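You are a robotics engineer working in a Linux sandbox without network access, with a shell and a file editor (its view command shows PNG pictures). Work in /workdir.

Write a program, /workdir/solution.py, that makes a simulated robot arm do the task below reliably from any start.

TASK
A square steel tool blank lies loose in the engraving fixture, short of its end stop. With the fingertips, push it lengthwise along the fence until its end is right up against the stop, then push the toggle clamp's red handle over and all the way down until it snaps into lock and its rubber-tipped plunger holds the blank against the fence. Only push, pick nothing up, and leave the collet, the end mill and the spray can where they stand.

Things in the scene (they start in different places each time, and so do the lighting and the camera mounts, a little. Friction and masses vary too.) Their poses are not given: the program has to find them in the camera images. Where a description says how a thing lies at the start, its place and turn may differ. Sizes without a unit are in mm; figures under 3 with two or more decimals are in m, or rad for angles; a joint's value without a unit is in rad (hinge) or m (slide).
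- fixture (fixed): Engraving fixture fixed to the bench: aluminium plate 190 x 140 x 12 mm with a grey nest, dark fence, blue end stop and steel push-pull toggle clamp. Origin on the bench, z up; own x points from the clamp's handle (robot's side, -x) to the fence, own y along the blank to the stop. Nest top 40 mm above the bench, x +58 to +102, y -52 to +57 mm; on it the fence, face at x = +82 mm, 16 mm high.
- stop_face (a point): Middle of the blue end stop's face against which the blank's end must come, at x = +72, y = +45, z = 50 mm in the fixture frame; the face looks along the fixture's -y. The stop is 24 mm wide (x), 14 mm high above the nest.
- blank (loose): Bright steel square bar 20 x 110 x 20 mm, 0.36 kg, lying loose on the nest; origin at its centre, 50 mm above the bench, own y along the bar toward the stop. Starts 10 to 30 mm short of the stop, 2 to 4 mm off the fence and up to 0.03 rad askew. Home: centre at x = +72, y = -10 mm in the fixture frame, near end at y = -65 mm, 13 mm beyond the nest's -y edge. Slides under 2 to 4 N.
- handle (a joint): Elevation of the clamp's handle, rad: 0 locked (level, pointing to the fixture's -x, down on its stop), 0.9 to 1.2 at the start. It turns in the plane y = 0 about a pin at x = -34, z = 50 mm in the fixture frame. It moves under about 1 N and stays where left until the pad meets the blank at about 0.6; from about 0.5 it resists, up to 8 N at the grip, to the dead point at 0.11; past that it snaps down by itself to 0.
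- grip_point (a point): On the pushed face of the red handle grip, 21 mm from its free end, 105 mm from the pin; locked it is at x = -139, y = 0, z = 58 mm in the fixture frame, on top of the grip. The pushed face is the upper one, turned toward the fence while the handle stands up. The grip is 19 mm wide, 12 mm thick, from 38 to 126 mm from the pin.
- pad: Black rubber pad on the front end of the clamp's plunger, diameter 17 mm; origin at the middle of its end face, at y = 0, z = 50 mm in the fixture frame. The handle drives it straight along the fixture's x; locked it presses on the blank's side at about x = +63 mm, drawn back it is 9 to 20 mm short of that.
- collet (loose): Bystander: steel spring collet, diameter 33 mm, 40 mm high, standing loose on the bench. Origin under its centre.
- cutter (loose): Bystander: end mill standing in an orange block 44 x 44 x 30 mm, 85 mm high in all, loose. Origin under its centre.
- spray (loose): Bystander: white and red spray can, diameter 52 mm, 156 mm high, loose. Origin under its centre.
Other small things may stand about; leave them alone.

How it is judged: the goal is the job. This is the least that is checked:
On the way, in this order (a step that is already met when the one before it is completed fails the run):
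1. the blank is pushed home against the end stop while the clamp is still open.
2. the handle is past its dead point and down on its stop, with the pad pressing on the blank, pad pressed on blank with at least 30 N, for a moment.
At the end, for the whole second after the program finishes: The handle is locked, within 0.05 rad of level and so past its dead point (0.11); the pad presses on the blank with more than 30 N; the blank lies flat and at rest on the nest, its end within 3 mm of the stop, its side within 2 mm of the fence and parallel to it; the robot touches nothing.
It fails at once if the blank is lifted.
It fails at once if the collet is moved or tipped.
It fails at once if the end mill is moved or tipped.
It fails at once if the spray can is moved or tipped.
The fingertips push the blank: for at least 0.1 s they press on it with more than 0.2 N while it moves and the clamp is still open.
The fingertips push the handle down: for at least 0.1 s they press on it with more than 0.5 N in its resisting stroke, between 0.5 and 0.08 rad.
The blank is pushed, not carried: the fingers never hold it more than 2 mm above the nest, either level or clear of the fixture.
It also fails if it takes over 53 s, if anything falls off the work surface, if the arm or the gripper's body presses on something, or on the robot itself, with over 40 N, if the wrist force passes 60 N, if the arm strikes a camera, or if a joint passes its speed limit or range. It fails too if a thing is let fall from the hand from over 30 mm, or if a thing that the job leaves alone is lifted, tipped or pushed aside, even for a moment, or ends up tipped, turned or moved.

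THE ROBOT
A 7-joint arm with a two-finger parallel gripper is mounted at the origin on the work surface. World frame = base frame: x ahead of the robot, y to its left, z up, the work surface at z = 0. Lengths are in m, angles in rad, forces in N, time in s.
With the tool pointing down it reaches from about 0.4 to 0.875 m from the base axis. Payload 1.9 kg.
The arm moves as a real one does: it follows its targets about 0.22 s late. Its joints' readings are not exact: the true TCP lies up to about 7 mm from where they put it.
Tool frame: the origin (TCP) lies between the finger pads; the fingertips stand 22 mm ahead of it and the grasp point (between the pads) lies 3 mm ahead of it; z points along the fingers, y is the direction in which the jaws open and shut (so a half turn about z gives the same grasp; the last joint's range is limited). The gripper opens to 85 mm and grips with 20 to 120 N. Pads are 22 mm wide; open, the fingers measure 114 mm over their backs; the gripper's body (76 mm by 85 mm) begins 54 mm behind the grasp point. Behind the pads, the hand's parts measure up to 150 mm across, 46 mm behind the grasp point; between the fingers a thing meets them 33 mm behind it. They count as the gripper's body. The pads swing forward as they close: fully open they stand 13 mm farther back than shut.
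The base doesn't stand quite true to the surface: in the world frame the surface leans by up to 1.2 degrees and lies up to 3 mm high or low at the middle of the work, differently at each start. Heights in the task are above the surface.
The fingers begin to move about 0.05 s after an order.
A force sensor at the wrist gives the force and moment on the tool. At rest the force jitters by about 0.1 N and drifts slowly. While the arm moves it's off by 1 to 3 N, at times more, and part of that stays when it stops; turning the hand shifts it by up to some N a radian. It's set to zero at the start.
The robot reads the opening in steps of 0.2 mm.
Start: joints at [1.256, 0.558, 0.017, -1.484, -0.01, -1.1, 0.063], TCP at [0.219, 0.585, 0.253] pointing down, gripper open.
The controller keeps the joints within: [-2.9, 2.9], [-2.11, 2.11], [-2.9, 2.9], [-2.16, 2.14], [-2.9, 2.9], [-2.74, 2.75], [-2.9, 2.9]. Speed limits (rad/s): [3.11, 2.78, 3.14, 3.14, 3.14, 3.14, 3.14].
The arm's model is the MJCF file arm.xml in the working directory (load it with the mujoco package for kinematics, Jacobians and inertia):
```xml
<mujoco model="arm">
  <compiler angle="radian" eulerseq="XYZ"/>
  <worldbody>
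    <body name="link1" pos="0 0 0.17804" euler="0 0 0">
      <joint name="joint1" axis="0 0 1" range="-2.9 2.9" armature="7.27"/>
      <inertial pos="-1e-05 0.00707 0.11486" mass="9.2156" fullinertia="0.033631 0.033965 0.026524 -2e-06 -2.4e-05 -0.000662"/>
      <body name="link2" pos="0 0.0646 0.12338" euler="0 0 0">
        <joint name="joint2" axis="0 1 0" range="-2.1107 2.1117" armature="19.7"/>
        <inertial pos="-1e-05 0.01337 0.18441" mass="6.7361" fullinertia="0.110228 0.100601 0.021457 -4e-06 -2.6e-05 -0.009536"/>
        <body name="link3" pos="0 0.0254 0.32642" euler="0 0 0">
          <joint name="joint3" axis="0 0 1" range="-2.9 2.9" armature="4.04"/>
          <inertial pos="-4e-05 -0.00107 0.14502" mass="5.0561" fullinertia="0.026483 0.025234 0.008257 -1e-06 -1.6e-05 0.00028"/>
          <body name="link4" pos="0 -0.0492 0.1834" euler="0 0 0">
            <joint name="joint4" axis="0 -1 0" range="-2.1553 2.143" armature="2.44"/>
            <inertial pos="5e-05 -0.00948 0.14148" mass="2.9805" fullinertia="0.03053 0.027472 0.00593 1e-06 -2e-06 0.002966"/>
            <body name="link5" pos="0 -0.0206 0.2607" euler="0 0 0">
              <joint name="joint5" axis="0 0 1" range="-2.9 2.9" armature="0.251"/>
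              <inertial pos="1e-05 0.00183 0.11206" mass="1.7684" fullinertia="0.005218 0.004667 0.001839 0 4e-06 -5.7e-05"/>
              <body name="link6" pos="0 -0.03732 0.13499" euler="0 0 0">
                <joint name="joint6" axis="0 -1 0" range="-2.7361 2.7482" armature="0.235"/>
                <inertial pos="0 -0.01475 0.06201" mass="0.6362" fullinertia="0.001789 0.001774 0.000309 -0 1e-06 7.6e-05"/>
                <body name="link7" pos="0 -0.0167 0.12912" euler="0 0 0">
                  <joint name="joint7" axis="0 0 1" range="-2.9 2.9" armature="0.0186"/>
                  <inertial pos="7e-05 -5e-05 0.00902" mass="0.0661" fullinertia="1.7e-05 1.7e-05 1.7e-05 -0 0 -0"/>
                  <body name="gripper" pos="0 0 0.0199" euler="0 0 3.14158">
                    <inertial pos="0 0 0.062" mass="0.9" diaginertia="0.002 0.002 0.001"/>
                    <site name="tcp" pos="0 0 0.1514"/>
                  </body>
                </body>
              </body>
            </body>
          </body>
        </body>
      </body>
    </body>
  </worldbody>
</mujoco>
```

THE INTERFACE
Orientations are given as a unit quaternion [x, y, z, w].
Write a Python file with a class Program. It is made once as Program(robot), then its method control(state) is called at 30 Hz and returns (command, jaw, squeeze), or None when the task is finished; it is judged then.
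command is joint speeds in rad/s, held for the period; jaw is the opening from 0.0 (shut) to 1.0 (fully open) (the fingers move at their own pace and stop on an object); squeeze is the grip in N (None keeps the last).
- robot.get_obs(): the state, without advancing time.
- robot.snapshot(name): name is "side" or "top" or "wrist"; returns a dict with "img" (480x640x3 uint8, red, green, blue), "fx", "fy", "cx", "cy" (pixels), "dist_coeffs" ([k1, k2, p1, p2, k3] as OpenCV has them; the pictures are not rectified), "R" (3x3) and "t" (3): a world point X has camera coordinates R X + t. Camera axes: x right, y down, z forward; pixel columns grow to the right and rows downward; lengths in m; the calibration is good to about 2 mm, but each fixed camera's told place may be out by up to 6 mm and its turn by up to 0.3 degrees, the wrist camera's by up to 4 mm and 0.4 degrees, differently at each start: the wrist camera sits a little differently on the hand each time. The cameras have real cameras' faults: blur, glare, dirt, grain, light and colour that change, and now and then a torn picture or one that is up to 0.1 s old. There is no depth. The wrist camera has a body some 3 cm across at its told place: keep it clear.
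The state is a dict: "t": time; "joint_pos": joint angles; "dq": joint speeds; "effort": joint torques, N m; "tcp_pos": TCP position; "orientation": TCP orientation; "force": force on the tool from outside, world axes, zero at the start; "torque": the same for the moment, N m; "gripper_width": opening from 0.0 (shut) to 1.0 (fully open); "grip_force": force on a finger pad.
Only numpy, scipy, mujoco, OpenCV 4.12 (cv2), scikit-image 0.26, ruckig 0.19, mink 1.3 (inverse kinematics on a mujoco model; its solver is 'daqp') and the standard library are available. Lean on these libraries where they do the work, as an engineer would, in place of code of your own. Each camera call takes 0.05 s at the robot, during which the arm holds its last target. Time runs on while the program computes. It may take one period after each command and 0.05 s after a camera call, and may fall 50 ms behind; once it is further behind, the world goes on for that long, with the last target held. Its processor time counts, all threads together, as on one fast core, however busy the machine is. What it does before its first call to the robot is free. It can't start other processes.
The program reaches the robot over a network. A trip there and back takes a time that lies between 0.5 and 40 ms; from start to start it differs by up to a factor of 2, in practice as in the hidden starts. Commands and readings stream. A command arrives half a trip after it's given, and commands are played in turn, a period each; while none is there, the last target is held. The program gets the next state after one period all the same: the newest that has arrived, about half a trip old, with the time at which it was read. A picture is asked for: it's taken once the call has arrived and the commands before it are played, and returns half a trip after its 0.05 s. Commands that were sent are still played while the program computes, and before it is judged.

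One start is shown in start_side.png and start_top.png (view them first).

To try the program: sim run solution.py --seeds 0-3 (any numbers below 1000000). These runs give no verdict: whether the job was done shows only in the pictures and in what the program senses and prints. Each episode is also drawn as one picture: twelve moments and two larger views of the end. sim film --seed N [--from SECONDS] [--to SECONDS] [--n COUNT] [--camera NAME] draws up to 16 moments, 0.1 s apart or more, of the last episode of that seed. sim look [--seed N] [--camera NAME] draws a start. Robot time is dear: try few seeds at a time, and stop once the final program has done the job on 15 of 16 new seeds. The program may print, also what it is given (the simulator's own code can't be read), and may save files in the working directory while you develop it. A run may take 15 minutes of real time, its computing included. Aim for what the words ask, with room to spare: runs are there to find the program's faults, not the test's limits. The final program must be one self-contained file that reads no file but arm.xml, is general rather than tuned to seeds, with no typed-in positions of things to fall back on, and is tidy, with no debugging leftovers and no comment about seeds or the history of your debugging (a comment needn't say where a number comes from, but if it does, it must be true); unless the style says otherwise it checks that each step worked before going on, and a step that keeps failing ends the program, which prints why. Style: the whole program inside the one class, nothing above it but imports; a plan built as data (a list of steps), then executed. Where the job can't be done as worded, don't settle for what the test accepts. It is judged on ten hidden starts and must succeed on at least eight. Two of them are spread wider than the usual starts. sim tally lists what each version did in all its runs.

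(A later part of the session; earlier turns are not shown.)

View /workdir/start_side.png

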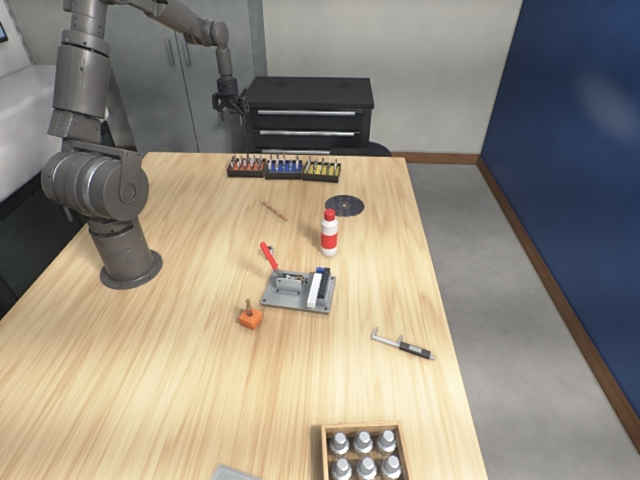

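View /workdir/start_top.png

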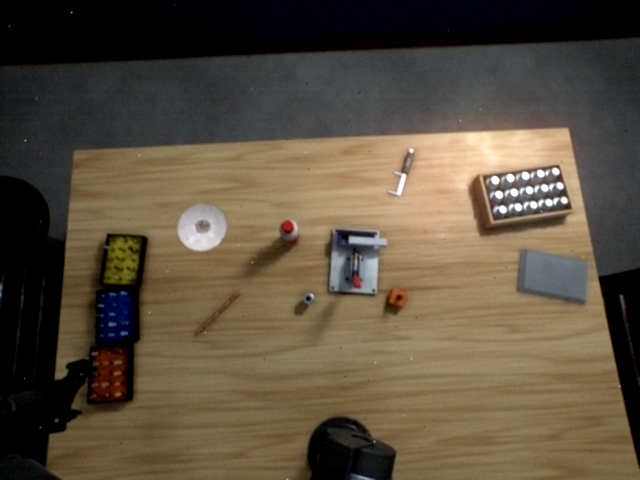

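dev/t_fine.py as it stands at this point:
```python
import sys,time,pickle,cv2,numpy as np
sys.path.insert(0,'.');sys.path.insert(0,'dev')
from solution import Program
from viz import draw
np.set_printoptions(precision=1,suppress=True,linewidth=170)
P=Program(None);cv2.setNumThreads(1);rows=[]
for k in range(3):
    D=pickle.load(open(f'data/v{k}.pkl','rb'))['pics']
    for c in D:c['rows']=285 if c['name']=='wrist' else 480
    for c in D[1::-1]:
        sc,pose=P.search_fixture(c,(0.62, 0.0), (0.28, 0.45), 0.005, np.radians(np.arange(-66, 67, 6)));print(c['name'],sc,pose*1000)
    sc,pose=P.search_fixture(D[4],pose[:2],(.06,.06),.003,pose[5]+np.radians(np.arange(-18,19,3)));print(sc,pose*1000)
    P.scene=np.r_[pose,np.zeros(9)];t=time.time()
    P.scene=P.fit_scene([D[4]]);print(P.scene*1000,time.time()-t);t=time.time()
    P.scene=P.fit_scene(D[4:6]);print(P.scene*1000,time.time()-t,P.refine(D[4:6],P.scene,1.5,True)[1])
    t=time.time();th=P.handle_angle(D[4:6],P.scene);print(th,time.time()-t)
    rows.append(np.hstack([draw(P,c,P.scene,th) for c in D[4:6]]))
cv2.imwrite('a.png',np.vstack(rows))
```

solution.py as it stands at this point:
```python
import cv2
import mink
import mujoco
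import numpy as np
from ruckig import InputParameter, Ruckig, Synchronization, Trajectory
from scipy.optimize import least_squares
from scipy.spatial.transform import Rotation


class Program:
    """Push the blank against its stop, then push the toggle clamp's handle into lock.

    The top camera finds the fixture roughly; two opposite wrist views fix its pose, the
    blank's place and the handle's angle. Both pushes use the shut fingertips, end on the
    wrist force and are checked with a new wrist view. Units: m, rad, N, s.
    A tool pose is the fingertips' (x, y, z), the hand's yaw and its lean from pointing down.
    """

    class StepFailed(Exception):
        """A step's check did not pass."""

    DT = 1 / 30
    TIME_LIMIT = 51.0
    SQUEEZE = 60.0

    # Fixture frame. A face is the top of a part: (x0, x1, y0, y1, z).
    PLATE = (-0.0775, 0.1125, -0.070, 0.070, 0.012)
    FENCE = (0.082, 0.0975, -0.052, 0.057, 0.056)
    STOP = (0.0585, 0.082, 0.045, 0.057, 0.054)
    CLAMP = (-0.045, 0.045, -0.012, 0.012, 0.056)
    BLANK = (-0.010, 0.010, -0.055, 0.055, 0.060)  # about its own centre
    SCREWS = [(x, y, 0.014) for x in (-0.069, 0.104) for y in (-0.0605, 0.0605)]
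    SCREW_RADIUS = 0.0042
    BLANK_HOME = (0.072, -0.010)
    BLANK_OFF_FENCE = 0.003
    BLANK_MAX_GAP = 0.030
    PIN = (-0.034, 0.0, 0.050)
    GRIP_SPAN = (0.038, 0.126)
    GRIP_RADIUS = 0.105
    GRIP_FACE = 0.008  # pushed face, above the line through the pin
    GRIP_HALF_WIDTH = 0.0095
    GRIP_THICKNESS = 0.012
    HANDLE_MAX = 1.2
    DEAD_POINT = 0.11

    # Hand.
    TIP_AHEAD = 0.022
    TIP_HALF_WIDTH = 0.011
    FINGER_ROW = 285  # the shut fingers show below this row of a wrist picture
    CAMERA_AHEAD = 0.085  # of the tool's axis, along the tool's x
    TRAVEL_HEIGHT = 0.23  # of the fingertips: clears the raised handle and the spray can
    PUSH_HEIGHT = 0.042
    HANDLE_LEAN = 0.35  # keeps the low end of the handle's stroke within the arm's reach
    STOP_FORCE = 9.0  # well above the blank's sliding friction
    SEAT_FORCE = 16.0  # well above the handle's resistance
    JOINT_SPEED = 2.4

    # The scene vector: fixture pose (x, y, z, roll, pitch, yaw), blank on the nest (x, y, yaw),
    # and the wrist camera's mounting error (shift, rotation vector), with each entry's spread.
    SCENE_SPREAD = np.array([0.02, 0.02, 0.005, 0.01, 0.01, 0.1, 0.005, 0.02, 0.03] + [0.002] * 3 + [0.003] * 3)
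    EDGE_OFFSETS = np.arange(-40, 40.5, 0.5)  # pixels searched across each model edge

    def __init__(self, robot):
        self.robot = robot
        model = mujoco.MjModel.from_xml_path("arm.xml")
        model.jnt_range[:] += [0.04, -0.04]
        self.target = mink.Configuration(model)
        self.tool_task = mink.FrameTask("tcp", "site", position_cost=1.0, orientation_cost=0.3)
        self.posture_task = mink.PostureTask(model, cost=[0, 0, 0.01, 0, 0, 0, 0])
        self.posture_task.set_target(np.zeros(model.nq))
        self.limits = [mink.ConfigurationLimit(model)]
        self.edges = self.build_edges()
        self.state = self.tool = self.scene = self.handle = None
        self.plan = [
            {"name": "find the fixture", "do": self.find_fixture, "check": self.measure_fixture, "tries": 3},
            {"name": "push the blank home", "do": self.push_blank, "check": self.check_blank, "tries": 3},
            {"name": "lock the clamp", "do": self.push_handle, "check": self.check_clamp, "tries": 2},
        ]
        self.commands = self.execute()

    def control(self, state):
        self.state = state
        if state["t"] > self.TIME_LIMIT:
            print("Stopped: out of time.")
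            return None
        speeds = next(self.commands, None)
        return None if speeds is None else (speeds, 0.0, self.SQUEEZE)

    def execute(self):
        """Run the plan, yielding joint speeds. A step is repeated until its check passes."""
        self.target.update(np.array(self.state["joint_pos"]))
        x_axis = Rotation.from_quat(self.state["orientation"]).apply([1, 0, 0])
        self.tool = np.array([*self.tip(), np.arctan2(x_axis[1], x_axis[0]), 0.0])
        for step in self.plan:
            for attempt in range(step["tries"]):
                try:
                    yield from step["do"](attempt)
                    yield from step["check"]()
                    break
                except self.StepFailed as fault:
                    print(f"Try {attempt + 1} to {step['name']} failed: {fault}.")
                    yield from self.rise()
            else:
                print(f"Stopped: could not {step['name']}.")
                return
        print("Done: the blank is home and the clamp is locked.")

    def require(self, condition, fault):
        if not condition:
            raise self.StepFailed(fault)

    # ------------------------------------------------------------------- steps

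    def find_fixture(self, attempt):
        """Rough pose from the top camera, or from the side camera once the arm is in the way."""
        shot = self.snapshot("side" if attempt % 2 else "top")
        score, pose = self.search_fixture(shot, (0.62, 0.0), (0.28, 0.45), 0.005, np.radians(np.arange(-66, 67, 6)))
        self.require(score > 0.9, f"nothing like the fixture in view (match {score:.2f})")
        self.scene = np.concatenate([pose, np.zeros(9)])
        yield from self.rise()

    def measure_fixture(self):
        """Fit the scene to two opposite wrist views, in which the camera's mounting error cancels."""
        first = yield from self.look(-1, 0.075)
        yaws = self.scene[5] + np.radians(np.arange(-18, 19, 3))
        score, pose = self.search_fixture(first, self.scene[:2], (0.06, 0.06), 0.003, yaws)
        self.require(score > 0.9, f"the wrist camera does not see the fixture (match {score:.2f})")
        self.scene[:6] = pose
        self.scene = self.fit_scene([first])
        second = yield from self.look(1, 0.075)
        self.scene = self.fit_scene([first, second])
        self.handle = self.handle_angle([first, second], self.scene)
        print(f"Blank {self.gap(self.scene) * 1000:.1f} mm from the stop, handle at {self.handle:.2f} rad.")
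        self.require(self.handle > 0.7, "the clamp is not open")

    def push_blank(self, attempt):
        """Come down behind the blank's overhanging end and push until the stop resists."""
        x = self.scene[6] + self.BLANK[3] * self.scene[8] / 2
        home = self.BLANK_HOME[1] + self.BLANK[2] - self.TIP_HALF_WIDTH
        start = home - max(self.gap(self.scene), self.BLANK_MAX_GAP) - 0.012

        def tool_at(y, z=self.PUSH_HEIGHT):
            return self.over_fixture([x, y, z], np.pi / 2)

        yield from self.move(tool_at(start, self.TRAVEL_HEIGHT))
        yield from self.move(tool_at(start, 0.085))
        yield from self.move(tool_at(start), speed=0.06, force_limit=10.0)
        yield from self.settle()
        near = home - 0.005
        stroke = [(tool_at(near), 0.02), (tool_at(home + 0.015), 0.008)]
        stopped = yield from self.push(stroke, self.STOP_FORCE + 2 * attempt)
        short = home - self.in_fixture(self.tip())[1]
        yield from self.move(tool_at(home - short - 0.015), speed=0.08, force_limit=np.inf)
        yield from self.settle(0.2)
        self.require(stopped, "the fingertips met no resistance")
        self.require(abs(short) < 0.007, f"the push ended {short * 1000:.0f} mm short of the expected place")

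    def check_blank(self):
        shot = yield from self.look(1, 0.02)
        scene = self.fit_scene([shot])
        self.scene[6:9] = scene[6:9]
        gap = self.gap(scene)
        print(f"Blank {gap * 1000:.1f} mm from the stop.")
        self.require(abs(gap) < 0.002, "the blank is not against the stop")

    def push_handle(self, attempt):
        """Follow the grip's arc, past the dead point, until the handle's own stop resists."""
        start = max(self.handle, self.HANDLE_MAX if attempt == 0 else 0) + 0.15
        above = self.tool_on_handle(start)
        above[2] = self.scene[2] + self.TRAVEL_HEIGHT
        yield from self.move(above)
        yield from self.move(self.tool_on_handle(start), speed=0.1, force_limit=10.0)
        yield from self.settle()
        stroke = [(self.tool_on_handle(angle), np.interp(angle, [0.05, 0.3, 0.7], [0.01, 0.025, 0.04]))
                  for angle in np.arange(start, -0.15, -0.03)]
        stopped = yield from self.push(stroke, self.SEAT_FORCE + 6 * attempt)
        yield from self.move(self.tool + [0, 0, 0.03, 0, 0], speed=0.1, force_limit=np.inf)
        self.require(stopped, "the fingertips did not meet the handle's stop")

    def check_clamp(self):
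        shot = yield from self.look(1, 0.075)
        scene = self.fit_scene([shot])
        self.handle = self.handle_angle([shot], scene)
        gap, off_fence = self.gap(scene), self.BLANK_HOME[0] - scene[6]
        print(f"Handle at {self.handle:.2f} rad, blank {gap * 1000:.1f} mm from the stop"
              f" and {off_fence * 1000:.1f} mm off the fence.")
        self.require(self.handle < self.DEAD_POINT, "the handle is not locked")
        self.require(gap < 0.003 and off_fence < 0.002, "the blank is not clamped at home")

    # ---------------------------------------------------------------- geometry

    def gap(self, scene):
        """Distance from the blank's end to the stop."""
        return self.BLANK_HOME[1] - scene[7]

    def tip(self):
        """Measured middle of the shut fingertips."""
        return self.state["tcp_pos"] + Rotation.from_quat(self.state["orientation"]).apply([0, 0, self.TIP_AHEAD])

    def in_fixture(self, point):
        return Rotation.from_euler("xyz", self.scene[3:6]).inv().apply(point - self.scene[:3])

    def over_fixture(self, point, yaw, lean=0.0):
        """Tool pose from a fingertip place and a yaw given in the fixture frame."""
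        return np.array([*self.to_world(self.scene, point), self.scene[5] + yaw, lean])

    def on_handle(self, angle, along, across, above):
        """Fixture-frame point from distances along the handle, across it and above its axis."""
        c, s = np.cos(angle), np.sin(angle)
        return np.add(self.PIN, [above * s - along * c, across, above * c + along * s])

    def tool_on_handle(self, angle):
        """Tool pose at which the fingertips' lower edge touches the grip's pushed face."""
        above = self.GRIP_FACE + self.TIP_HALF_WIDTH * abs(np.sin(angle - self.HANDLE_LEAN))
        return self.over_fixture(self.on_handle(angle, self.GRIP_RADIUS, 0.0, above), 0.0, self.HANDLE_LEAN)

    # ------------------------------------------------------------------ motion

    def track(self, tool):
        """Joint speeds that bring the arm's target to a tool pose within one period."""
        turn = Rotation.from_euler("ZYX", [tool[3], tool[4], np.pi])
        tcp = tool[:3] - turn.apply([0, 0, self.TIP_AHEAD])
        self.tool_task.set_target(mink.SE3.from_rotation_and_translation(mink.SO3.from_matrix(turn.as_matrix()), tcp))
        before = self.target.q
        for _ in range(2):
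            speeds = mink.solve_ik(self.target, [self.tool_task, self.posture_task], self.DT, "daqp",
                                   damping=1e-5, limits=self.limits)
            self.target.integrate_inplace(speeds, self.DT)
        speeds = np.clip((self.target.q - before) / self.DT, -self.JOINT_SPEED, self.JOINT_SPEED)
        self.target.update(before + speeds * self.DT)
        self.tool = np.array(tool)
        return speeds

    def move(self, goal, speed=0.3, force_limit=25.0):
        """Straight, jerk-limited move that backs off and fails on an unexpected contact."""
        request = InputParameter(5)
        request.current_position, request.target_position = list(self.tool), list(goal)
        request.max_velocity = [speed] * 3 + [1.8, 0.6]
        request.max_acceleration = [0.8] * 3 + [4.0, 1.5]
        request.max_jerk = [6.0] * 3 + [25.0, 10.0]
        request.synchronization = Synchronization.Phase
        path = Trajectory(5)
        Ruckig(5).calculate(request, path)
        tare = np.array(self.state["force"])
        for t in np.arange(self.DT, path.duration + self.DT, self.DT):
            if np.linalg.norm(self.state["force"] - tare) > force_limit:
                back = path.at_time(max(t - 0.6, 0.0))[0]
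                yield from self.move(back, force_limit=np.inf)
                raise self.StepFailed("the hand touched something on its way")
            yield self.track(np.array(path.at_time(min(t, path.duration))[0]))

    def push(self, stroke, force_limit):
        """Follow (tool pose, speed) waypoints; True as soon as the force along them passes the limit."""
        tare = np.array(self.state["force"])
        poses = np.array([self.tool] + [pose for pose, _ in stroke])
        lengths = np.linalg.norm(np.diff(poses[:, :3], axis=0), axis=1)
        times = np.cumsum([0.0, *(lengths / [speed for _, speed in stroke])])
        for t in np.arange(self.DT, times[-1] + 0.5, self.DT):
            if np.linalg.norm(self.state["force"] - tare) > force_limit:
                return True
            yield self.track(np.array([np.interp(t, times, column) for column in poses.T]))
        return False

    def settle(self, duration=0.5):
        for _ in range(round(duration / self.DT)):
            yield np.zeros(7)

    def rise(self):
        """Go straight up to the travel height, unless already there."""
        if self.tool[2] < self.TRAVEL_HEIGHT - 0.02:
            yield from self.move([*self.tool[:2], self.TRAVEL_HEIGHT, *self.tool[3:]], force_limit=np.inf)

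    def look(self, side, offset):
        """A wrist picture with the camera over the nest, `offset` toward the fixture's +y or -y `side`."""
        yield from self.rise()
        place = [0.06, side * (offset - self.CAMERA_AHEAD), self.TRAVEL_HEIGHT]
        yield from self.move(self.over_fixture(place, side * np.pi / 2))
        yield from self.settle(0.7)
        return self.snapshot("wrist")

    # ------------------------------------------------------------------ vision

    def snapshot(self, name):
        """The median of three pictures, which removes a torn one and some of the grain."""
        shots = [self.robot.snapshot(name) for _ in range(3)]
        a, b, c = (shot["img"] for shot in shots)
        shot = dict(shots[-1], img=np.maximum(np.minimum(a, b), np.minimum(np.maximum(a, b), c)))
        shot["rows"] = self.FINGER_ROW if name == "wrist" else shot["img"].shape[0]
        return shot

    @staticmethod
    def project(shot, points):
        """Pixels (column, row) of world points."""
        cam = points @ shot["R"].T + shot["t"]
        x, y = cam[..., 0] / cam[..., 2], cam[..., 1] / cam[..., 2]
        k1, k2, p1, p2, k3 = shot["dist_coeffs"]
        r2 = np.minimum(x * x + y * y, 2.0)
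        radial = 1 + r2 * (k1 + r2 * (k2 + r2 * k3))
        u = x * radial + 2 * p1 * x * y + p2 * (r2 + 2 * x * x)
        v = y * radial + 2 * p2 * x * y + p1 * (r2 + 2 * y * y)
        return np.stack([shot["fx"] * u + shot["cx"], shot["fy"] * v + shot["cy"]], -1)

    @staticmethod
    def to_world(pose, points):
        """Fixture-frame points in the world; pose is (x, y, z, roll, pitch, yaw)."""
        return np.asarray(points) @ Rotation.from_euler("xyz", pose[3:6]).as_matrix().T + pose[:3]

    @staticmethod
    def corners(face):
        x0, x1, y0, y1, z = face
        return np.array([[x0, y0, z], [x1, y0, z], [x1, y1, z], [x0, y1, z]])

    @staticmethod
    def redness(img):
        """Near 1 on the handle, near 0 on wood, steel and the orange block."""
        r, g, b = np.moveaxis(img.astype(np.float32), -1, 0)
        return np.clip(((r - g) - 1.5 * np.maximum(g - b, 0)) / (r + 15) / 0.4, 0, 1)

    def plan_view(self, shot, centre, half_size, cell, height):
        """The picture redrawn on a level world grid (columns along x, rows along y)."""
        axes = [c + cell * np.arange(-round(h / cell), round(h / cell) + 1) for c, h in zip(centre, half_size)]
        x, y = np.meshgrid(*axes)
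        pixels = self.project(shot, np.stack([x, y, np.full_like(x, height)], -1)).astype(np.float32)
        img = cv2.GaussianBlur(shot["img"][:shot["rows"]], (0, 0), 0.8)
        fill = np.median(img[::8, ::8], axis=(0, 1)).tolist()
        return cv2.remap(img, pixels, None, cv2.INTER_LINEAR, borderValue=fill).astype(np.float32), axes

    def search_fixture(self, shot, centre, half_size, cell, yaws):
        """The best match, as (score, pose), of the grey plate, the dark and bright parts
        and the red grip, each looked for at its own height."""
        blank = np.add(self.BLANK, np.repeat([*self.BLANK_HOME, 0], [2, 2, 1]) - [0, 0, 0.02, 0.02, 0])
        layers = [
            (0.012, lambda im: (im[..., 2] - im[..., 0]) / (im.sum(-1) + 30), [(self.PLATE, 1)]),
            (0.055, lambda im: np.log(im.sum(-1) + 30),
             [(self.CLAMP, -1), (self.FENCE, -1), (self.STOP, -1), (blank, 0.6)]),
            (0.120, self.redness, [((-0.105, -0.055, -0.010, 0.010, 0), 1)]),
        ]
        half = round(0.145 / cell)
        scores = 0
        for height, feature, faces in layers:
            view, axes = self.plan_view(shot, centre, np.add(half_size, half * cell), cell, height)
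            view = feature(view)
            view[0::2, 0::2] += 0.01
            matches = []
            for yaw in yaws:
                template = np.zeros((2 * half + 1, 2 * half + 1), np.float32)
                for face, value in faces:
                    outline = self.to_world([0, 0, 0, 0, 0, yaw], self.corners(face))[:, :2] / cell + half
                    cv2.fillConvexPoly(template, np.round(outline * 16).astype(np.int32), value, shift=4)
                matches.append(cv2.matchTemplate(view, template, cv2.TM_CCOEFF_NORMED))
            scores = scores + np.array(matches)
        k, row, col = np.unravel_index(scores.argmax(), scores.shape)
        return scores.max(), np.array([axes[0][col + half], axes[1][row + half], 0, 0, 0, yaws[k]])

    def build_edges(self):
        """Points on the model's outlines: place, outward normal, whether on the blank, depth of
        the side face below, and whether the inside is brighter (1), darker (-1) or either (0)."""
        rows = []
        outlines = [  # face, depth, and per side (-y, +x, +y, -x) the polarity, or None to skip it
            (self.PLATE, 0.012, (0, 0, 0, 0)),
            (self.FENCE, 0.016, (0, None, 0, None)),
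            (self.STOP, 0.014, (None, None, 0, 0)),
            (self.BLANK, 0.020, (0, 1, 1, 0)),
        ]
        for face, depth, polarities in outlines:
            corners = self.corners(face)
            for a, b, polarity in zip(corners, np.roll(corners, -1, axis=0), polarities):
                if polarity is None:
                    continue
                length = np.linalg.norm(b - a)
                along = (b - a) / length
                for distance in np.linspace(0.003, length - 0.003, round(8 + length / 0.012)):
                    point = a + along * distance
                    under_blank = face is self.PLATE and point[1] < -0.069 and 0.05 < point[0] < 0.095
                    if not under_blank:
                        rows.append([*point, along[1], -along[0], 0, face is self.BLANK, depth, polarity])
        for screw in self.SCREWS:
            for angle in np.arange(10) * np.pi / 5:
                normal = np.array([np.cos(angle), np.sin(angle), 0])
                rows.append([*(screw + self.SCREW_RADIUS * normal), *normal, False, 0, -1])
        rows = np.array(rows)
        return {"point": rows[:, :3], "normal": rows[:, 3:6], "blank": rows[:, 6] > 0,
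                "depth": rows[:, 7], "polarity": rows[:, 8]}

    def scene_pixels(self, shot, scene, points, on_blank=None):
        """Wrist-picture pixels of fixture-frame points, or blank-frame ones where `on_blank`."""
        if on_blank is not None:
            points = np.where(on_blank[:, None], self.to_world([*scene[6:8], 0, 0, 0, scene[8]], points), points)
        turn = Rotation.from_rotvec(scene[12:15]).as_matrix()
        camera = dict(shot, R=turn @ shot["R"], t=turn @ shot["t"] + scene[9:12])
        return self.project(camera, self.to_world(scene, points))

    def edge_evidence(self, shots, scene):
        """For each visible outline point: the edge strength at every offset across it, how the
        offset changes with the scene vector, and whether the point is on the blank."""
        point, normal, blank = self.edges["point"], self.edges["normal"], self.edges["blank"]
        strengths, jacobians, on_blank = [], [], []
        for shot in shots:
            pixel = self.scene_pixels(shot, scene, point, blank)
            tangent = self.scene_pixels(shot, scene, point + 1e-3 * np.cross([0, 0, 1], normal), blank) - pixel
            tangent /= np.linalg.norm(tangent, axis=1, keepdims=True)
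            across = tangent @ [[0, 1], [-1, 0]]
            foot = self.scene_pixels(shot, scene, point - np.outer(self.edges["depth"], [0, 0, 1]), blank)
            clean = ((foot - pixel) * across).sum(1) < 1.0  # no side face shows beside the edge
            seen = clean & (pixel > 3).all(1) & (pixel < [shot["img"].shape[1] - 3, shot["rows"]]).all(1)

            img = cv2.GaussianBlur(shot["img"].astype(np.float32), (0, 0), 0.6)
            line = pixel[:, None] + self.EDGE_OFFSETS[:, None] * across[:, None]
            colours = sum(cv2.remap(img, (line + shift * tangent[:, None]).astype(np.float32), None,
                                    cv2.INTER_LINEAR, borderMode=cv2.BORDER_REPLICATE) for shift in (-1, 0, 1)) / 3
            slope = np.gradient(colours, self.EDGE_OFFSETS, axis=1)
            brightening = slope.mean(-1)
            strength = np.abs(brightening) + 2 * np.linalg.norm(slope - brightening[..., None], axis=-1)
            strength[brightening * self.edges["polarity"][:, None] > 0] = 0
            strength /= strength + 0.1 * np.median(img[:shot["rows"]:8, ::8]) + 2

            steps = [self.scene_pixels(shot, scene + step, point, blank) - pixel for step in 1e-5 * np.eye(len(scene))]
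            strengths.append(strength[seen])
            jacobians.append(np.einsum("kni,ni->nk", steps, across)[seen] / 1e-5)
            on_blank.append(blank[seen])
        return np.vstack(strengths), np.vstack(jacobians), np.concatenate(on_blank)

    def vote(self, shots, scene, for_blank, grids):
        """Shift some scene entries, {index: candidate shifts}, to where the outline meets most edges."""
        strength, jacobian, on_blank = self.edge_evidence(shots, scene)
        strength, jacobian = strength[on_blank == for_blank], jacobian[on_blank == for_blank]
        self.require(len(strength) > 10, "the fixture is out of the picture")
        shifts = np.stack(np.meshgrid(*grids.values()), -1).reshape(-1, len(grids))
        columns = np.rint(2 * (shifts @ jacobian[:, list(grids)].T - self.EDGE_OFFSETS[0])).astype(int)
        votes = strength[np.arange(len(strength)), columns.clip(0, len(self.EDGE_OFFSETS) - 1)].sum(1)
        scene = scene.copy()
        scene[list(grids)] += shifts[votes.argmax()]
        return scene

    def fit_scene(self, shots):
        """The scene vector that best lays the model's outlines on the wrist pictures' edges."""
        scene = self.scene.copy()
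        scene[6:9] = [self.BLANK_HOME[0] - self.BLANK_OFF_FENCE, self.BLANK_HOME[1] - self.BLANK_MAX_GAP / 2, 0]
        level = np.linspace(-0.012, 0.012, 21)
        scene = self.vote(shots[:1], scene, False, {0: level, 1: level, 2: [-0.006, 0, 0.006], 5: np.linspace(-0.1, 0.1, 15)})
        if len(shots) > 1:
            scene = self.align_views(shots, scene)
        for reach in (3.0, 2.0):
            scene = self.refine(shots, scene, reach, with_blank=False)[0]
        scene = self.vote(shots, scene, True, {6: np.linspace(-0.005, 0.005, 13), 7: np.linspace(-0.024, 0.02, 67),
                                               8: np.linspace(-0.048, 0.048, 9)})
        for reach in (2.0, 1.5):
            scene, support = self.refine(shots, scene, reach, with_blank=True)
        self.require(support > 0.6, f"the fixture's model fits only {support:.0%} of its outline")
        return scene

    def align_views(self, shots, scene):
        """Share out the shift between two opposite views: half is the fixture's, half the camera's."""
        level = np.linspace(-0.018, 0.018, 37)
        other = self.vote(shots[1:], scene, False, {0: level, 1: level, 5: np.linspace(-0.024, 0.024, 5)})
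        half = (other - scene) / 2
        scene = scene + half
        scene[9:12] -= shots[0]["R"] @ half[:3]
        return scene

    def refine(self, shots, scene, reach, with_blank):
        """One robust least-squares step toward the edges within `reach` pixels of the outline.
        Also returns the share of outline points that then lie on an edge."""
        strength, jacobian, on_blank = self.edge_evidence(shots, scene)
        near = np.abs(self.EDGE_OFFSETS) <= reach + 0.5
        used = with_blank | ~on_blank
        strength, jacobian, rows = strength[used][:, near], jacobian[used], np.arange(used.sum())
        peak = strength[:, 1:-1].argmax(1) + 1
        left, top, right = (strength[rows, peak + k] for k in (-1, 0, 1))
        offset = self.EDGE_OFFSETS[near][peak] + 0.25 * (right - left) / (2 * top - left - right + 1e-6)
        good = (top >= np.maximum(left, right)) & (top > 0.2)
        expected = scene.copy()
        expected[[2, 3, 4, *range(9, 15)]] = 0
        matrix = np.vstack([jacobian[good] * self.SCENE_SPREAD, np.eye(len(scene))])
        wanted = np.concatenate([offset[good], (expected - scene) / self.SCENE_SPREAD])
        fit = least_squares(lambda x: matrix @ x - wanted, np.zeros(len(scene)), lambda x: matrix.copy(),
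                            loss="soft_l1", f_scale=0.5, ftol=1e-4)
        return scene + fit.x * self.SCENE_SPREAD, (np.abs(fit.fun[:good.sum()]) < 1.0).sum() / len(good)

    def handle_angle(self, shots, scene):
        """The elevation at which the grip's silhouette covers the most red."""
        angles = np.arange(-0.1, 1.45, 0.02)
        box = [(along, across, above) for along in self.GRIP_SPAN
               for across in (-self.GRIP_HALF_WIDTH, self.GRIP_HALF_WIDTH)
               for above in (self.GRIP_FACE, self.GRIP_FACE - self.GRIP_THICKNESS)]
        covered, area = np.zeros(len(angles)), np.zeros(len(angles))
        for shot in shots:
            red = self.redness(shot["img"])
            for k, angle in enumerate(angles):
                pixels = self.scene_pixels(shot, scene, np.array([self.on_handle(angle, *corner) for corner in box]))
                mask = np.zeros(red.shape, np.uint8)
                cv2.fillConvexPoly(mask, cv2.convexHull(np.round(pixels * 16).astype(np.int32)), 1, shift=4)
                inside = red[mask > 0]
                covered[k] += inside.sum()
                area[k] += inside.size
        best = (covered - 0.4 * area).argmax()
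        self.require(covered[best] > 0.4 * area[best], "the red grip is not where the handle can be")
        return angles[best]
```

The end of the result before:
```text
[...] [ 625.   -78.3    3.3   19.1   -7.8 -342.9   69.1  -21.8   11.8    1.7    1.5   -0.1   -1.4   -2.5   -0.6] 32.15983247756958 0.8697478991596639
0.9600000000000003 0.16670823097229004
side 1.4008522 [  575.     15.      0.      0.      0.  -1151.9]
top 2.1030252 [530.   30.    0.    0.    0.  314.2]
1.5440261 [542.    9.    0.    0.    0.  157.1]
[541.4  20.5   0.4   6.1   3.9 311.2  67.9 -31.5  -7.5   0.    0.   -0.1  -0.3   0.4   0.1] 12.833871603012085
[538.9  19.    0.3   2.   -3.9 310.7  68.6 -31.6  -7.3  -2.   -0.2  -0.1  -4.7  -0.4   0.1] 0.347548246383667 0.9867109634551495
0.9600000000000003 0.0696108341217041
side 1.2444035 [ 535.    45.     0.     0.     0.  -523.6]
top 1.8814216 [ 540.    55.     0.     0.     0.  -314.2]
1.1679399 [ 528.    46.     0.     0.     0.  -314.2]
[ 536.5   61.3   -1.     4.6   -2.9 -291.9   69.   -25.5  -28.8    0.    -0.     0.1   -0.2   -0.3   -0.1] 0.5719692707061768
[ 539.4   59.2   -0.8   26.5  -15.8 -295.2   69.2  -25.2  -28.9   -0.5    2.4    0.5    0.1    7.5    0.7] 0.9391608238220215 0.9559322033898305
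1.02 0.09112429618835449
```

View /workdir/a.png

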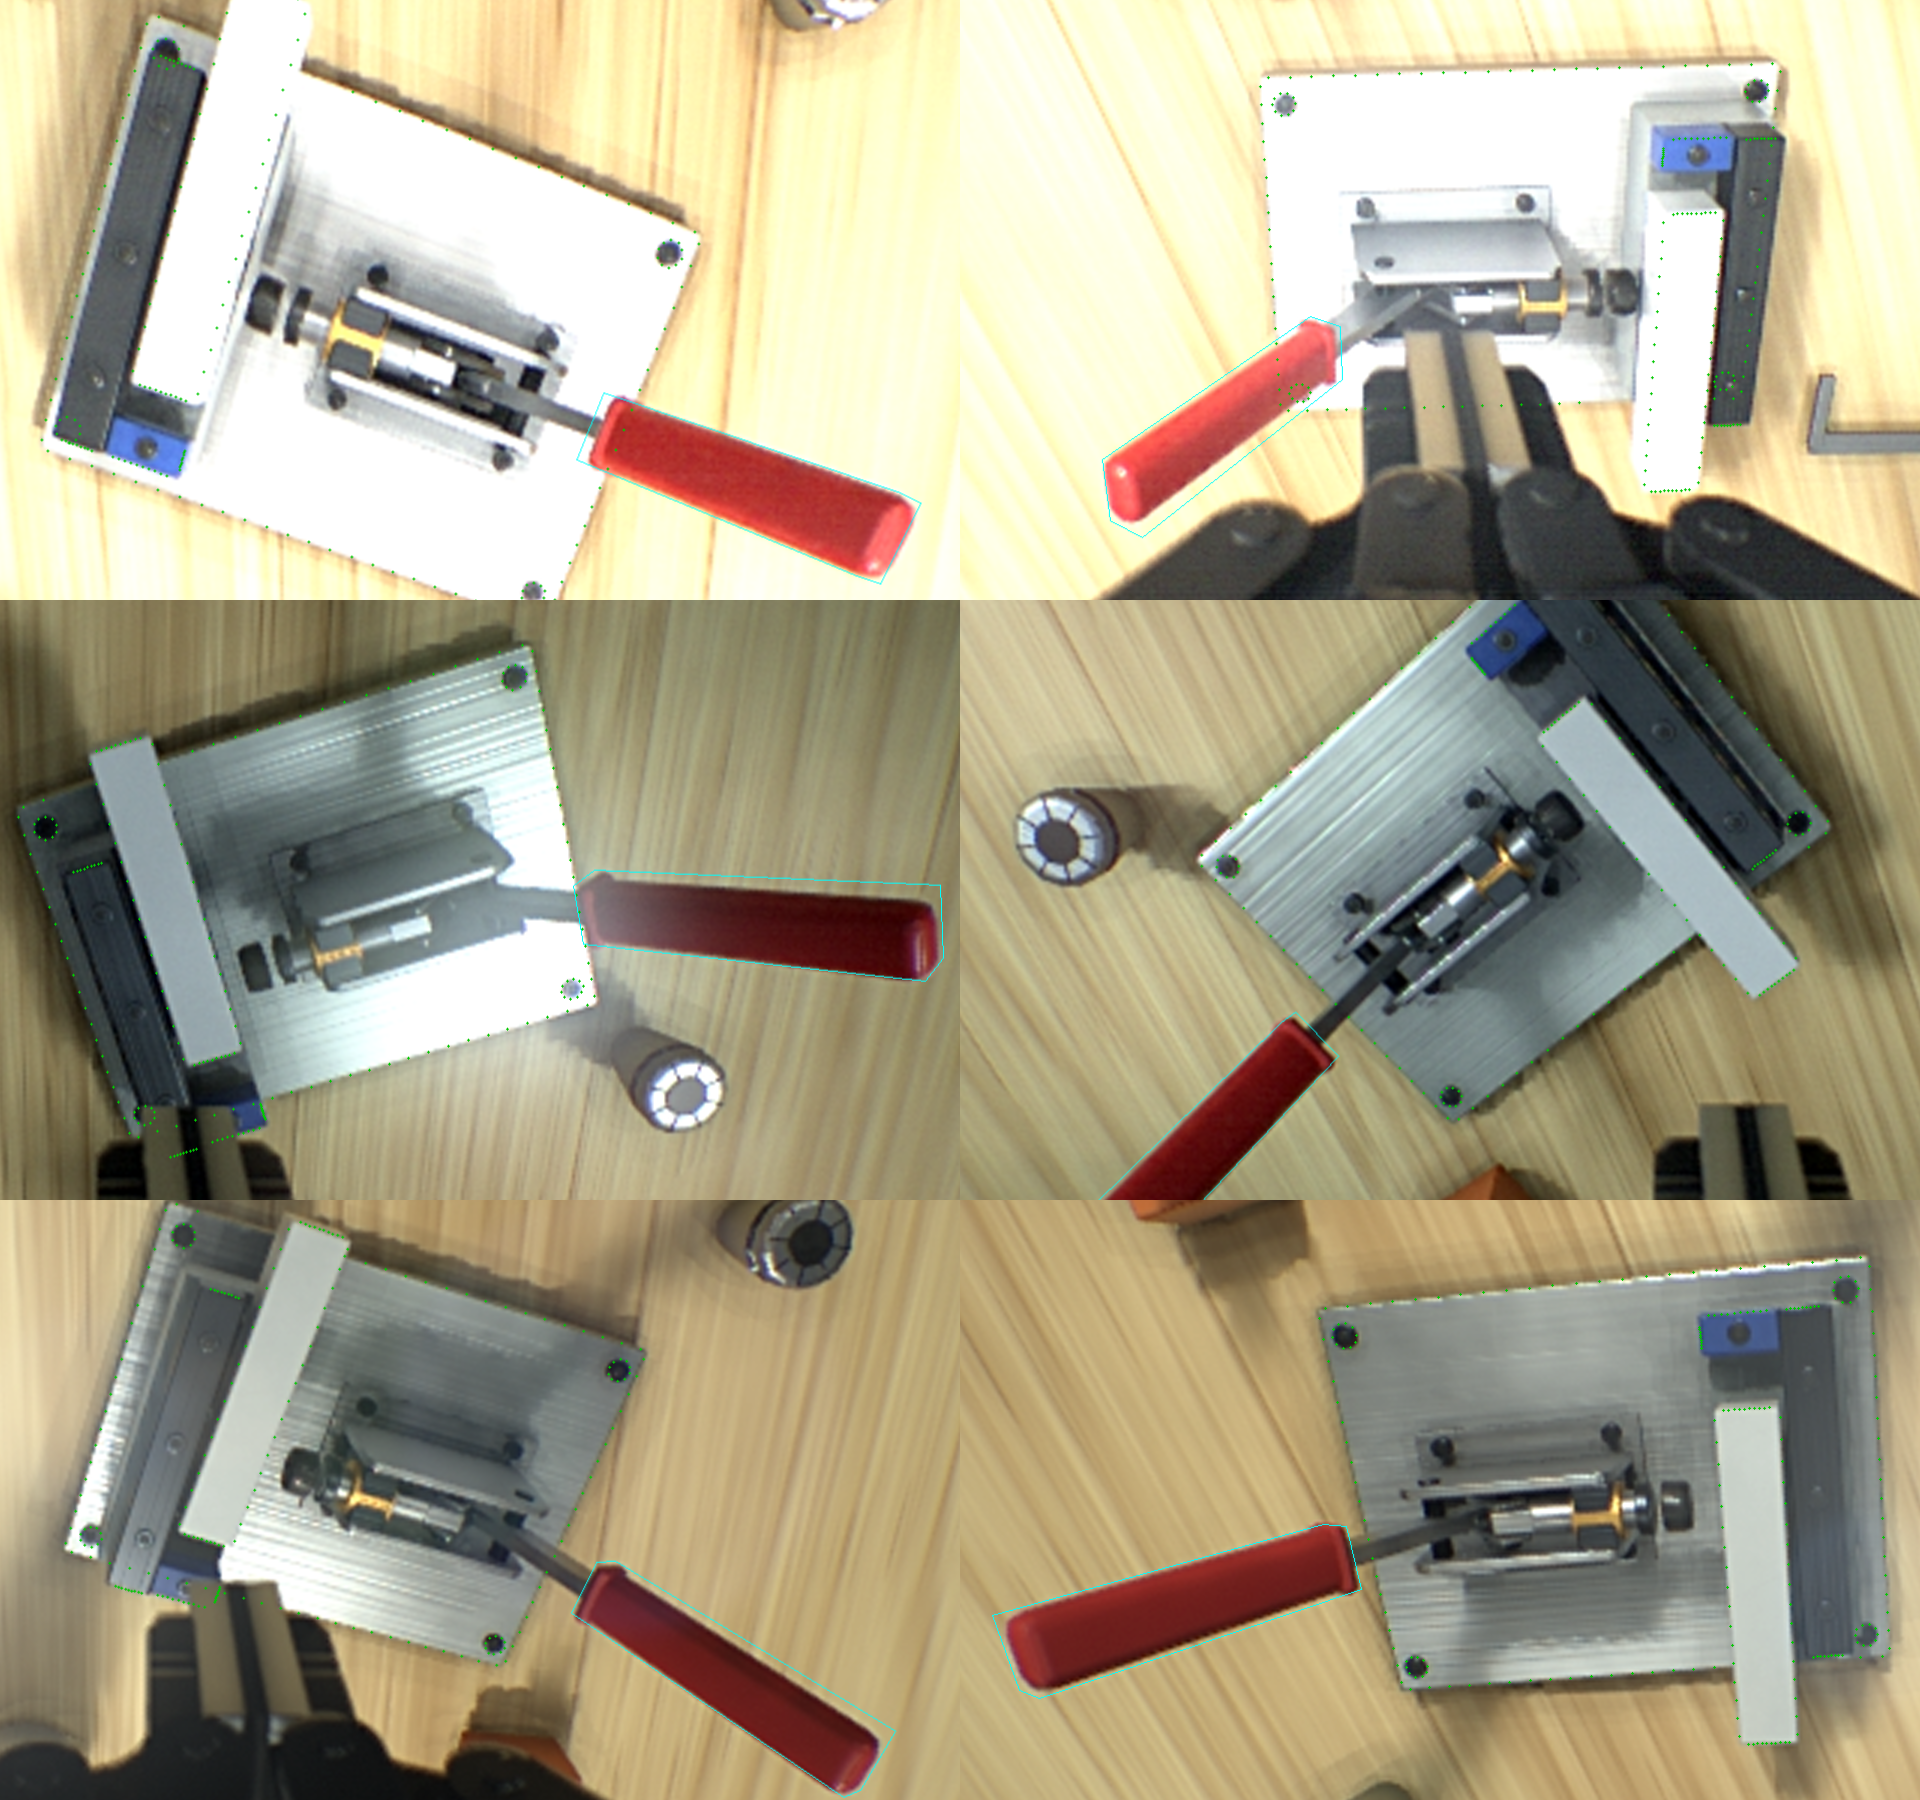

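```bash
cd /workdir; python - <<'E'
s=open('solution.py').read()
def rep(a,b):
    global s
    assert a in s,a
    s=s.replace(a,b)
def between(a,b,new):
    global s
    i=s.index(a);j=s.index(b,i);s=s[:i]+new+s[j:]
rep("from scipy.optimize import least_squares\n","")
between("        matrix = np.vstack([jac","    def handle_angle",'''        matrix, offset = jacobian[good] * self.SCENE_SPREAD, offset[good]
        step = np.zeros(len(scene))
        for scale in (3.0, 2.0, 1.0, 0.7, 0.7, 0.7):
            weight = 1 / (1 + ((matrix @ step - offset) / scale) ** 2)
            step = np.linalg.solve(np.einsum("n,ni,nj->ij", weight, matrix, matrix) + np.eye(len(scene)),
                                   (weight * offset) @ matrix + (expected - scene) / self.SCENE_SPREAD)
        return scene + step * self.SCENE_SPREAD, (np.abs(matrix @ step - offset) < 1.0).sum() / len(good)

''')
between('''        """Rough pose from the top''',"        self.require(score > 0.9, f\"nothing",'''        """Rough pose from the top camera, with the arm parked out of its view."""
        if attempt:
            yield from self.move(self.parked)
            yield from self.settle()
        score, pose = self.search_fixture(self.snapshot("top"))
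''')
rep('''np.zeros(9)])
        yield from self.rise()
''','''np.zeros(9)])
''')
rep("self.tool = np.array([*self.tip(),","self.tool = self.parked = np.array([*self.tip(),")
rep("self.state = self.tool = self.scene","self.state = self.tool = self.parked = self.scene")
between("        yaws = self.scene[5] + np","        second = yield",'''        level = np.linspace(-0.032, 0.032, 33)
        self.scene = self.vote([first], self.scene, False, {0: level, 1: level, 5: np.linspace(-0.22, 0.22, 23)})
        self.scene = self.fit_scene([first])
''')
rep('''        level = np.linspace(-0.012, 0.012, 21)
        scene = self.vote(shots[:1], scene, False, {0: level, 1: level, 2: [-0.006, 0, 0.006], 5: np.linspace(-0.1, 0.1, 15)})
''','''        level = np.linspace(-0.007, 0.007, 15)
        scene = self.vote(shots[:1], scene, False, {0: level, 1: level, 2: [-0.006, 0, 0.006],
                                                    5: np.linspace(-0.04, 0.04, 9)})
''')
rep('''        columns = np.rint(2 * (shifts @ jacobian[:, list(grids)].T - self.EDGE_OFFSETS[0])).astype(int)
''','''        offsets = np.einsum("sk,nk->sn", shifts, jacobian[:, list(grids)])
        columns = np.rint(2 * (offsets - self.EDGE_OFFSETS[0])).astype(int)
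''')
rep("np.arange(-40, 40.5, 0.5)","np.arange(-60, 60.5, 0.5)")
rep("search_fixture(self, shot, centre, half_size, cell, yaws):","search_fixture(self, shot):")
rep('''        blank = np.add(''','''        centre, half_size, cell = (0.62, 0.0), (0.28, 0.45), 0.005  # the bench within reach
        yaws = np.radians(np.arange(-68, 69, 4))
        blank = np.add(''')
rep("        self.robot = robot\n","        self.robot = robot\n        cv2.setNumThreads(1)\n")
open('solution.py','w').write(s)
t=open('dev/t_fine.py').read()
i=t.index("    for c in D[1::-1]");j=t.index("    P.scene=P.fit_scene([D[4]])")
t=t[:i]+'''    t=time.time();sc,pose=P.search_fixture(D[0]);print(sc,pose*1000,time.time()-t)
    P.scene=np.r_[pose,np.zeros(9)];t=time.time();level = np.linspace(-0.032, 0.032, 33)
    P.scene=P.vote([D[4]],P.scene,False, {0: level, 1: level, 5: np.linspace(-0.22, 0.22, 23)});print(P.scene*1000)
'''+t[j:]
open('dev/t_fine.py','w').write(t)
E
python dev/t_fine.py
cat > dev/wrap.py <<'E'

import pickle, time
Base=Program
class Program(Base):
    def __init__(s,r):
        super().__init__(r); s.D={'pics':[],'log':[],'fits':[],'push':[]}; s.ph=0
    def snapshot(s,n):
        c=super().snapshot(n); c['name']=n; c['tt']=s.state['t']; s.D['pics'].append(c); return c
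    def fit_scene(s,shots):
        r=super().fit_scene(shots); s.D['fits'].append((len(s.D['pics'])-1,r.copy())); return r
    def push(s,*a,**k):
        t0=s.state['t']; r=yield from super().push(*a,**k); s.D['push'].append((t0,s.state['t'])); return r
    def control(s,st):
        r=super().control(st)
        s.D['log'].append((st,s.target.q,s.tool.copy(),s.tip()))
        if r is None:
            s.D['scene']=s.scene
            n='data/r_%08x.pkl'%int(s.D['pics'][0]['img'].sum()); pickle.dump(s.D,open(n,'wb')); print('FILE',n)
        return r
E
cat > dev/run.sh <<'E'
cd /workdir; cat solution.py dev/wrap.py > dev/logged.py
sim run dev/logged.py --seeds $1 | tee dev/out.txt
awk '/^seed [0-9]+:/{s=$2; sub(":","",s)} /FILE/{system("mv "$2" data/s"s".pkl")}' dev/out.txt
E
bash dev/run.sh 1
```

```text
2.1804328 [ 620.   -80.     0.     0.     0.  -349.1] 0.09945344924926758
[ 624.   -76.     0.     0.     0.  -349.1    0.     0.     0.     0.     0.     0.     0.     0.     0. ]
[ 623.9  -76.8    3.3   15.4   -6.3 -344.5   69.   -21.9   13.7    0.     0.2   -0.5   -1.1   -0.9   -0.3] 52.4246392250061
[ 625.   -78.4    3.2   14.4   -5.4 -343.9   69.   -21.9   11.7    1.2    1.2   -0.1   -2.2   -1.1   -0.6] 1.0692596435546875 0.865546218487395
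0.9600000000000003 0.1218111515045166
2.1422718 [530.   25.    0.    0.    0.  279.3] 0.08827614784240723
[540.   21.    0.    0.    0.  319.3   0.    0.    0.    0.    0.    0.    0.    0.    0. ]
[541.4  20.5   0.5   4.9   3.5 310.8  67.9 -31.5  -7.1  -0.    0.   -0.1  -0.3   0.4   0.1] 16.613998889923096
[538.9  18.9   0.4   1.1  -2.8 311.2  68.6 -31.6  -7.7  -1.9   0.5   0.1  -2.7  -0.8   0.1] 0.3399312496185303 0.9900332225913622
0.9400000000000003 0.07478594779968262
1.8750303 [ 540.    50.     0.     0.     0.  -349.1] 0.22192978858947754
[ 538.    62.     0.     0.     0.  -289.1    0.     0.     0.     0.     0.     0.     0.     0.     0. ]
[ 536.4   61.4   -1.2    3.7   -3.3 -291.8   68.9  -25.5  -28.8    0.    -0.1    0.2   -0.2   -0.4   -0.1] 0.8639199733734131
[ 539.2   59.    -0.7   20.4  -14.9 -293.7   69.2  -25.3  -27.2    0.5    2.3    0.9    0.3    4.7    1.6] 0.1684272289276123 0.9448275862068966
1.04 0.04319596290588379
seed 1: ran (44.47 s, 6.11 s of it while the program computed)
  peaks (forces smoothed over 0.04 s; joint_speed as a share of its limit): {'wrist_N': 36.14, 'joint_speed': 0.62}
  printed:
    Blank 21.4 mm from the stop, handle at 0.96 rad.
    Blank -0.1 mm from the stop.
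    Handle at -0.02 rad, blank 29.0 mm from the stop and -0.2 mm off the fence.
    Try 1 to lock the clamp failed: the blank is not clamped at home.
    Handle at -0.02 rad, blank 29.0 mm from the stop and -0.1 mm off the fence.
    Try 2 to lock the clamp failed: the blank is not clamped at home.
    Stopped: could not lock the clamp.
    FILE data/r_0617550c.pkl
seed 1 drawn, picture: /workdir/pics/film_5_1.png
1 run
```

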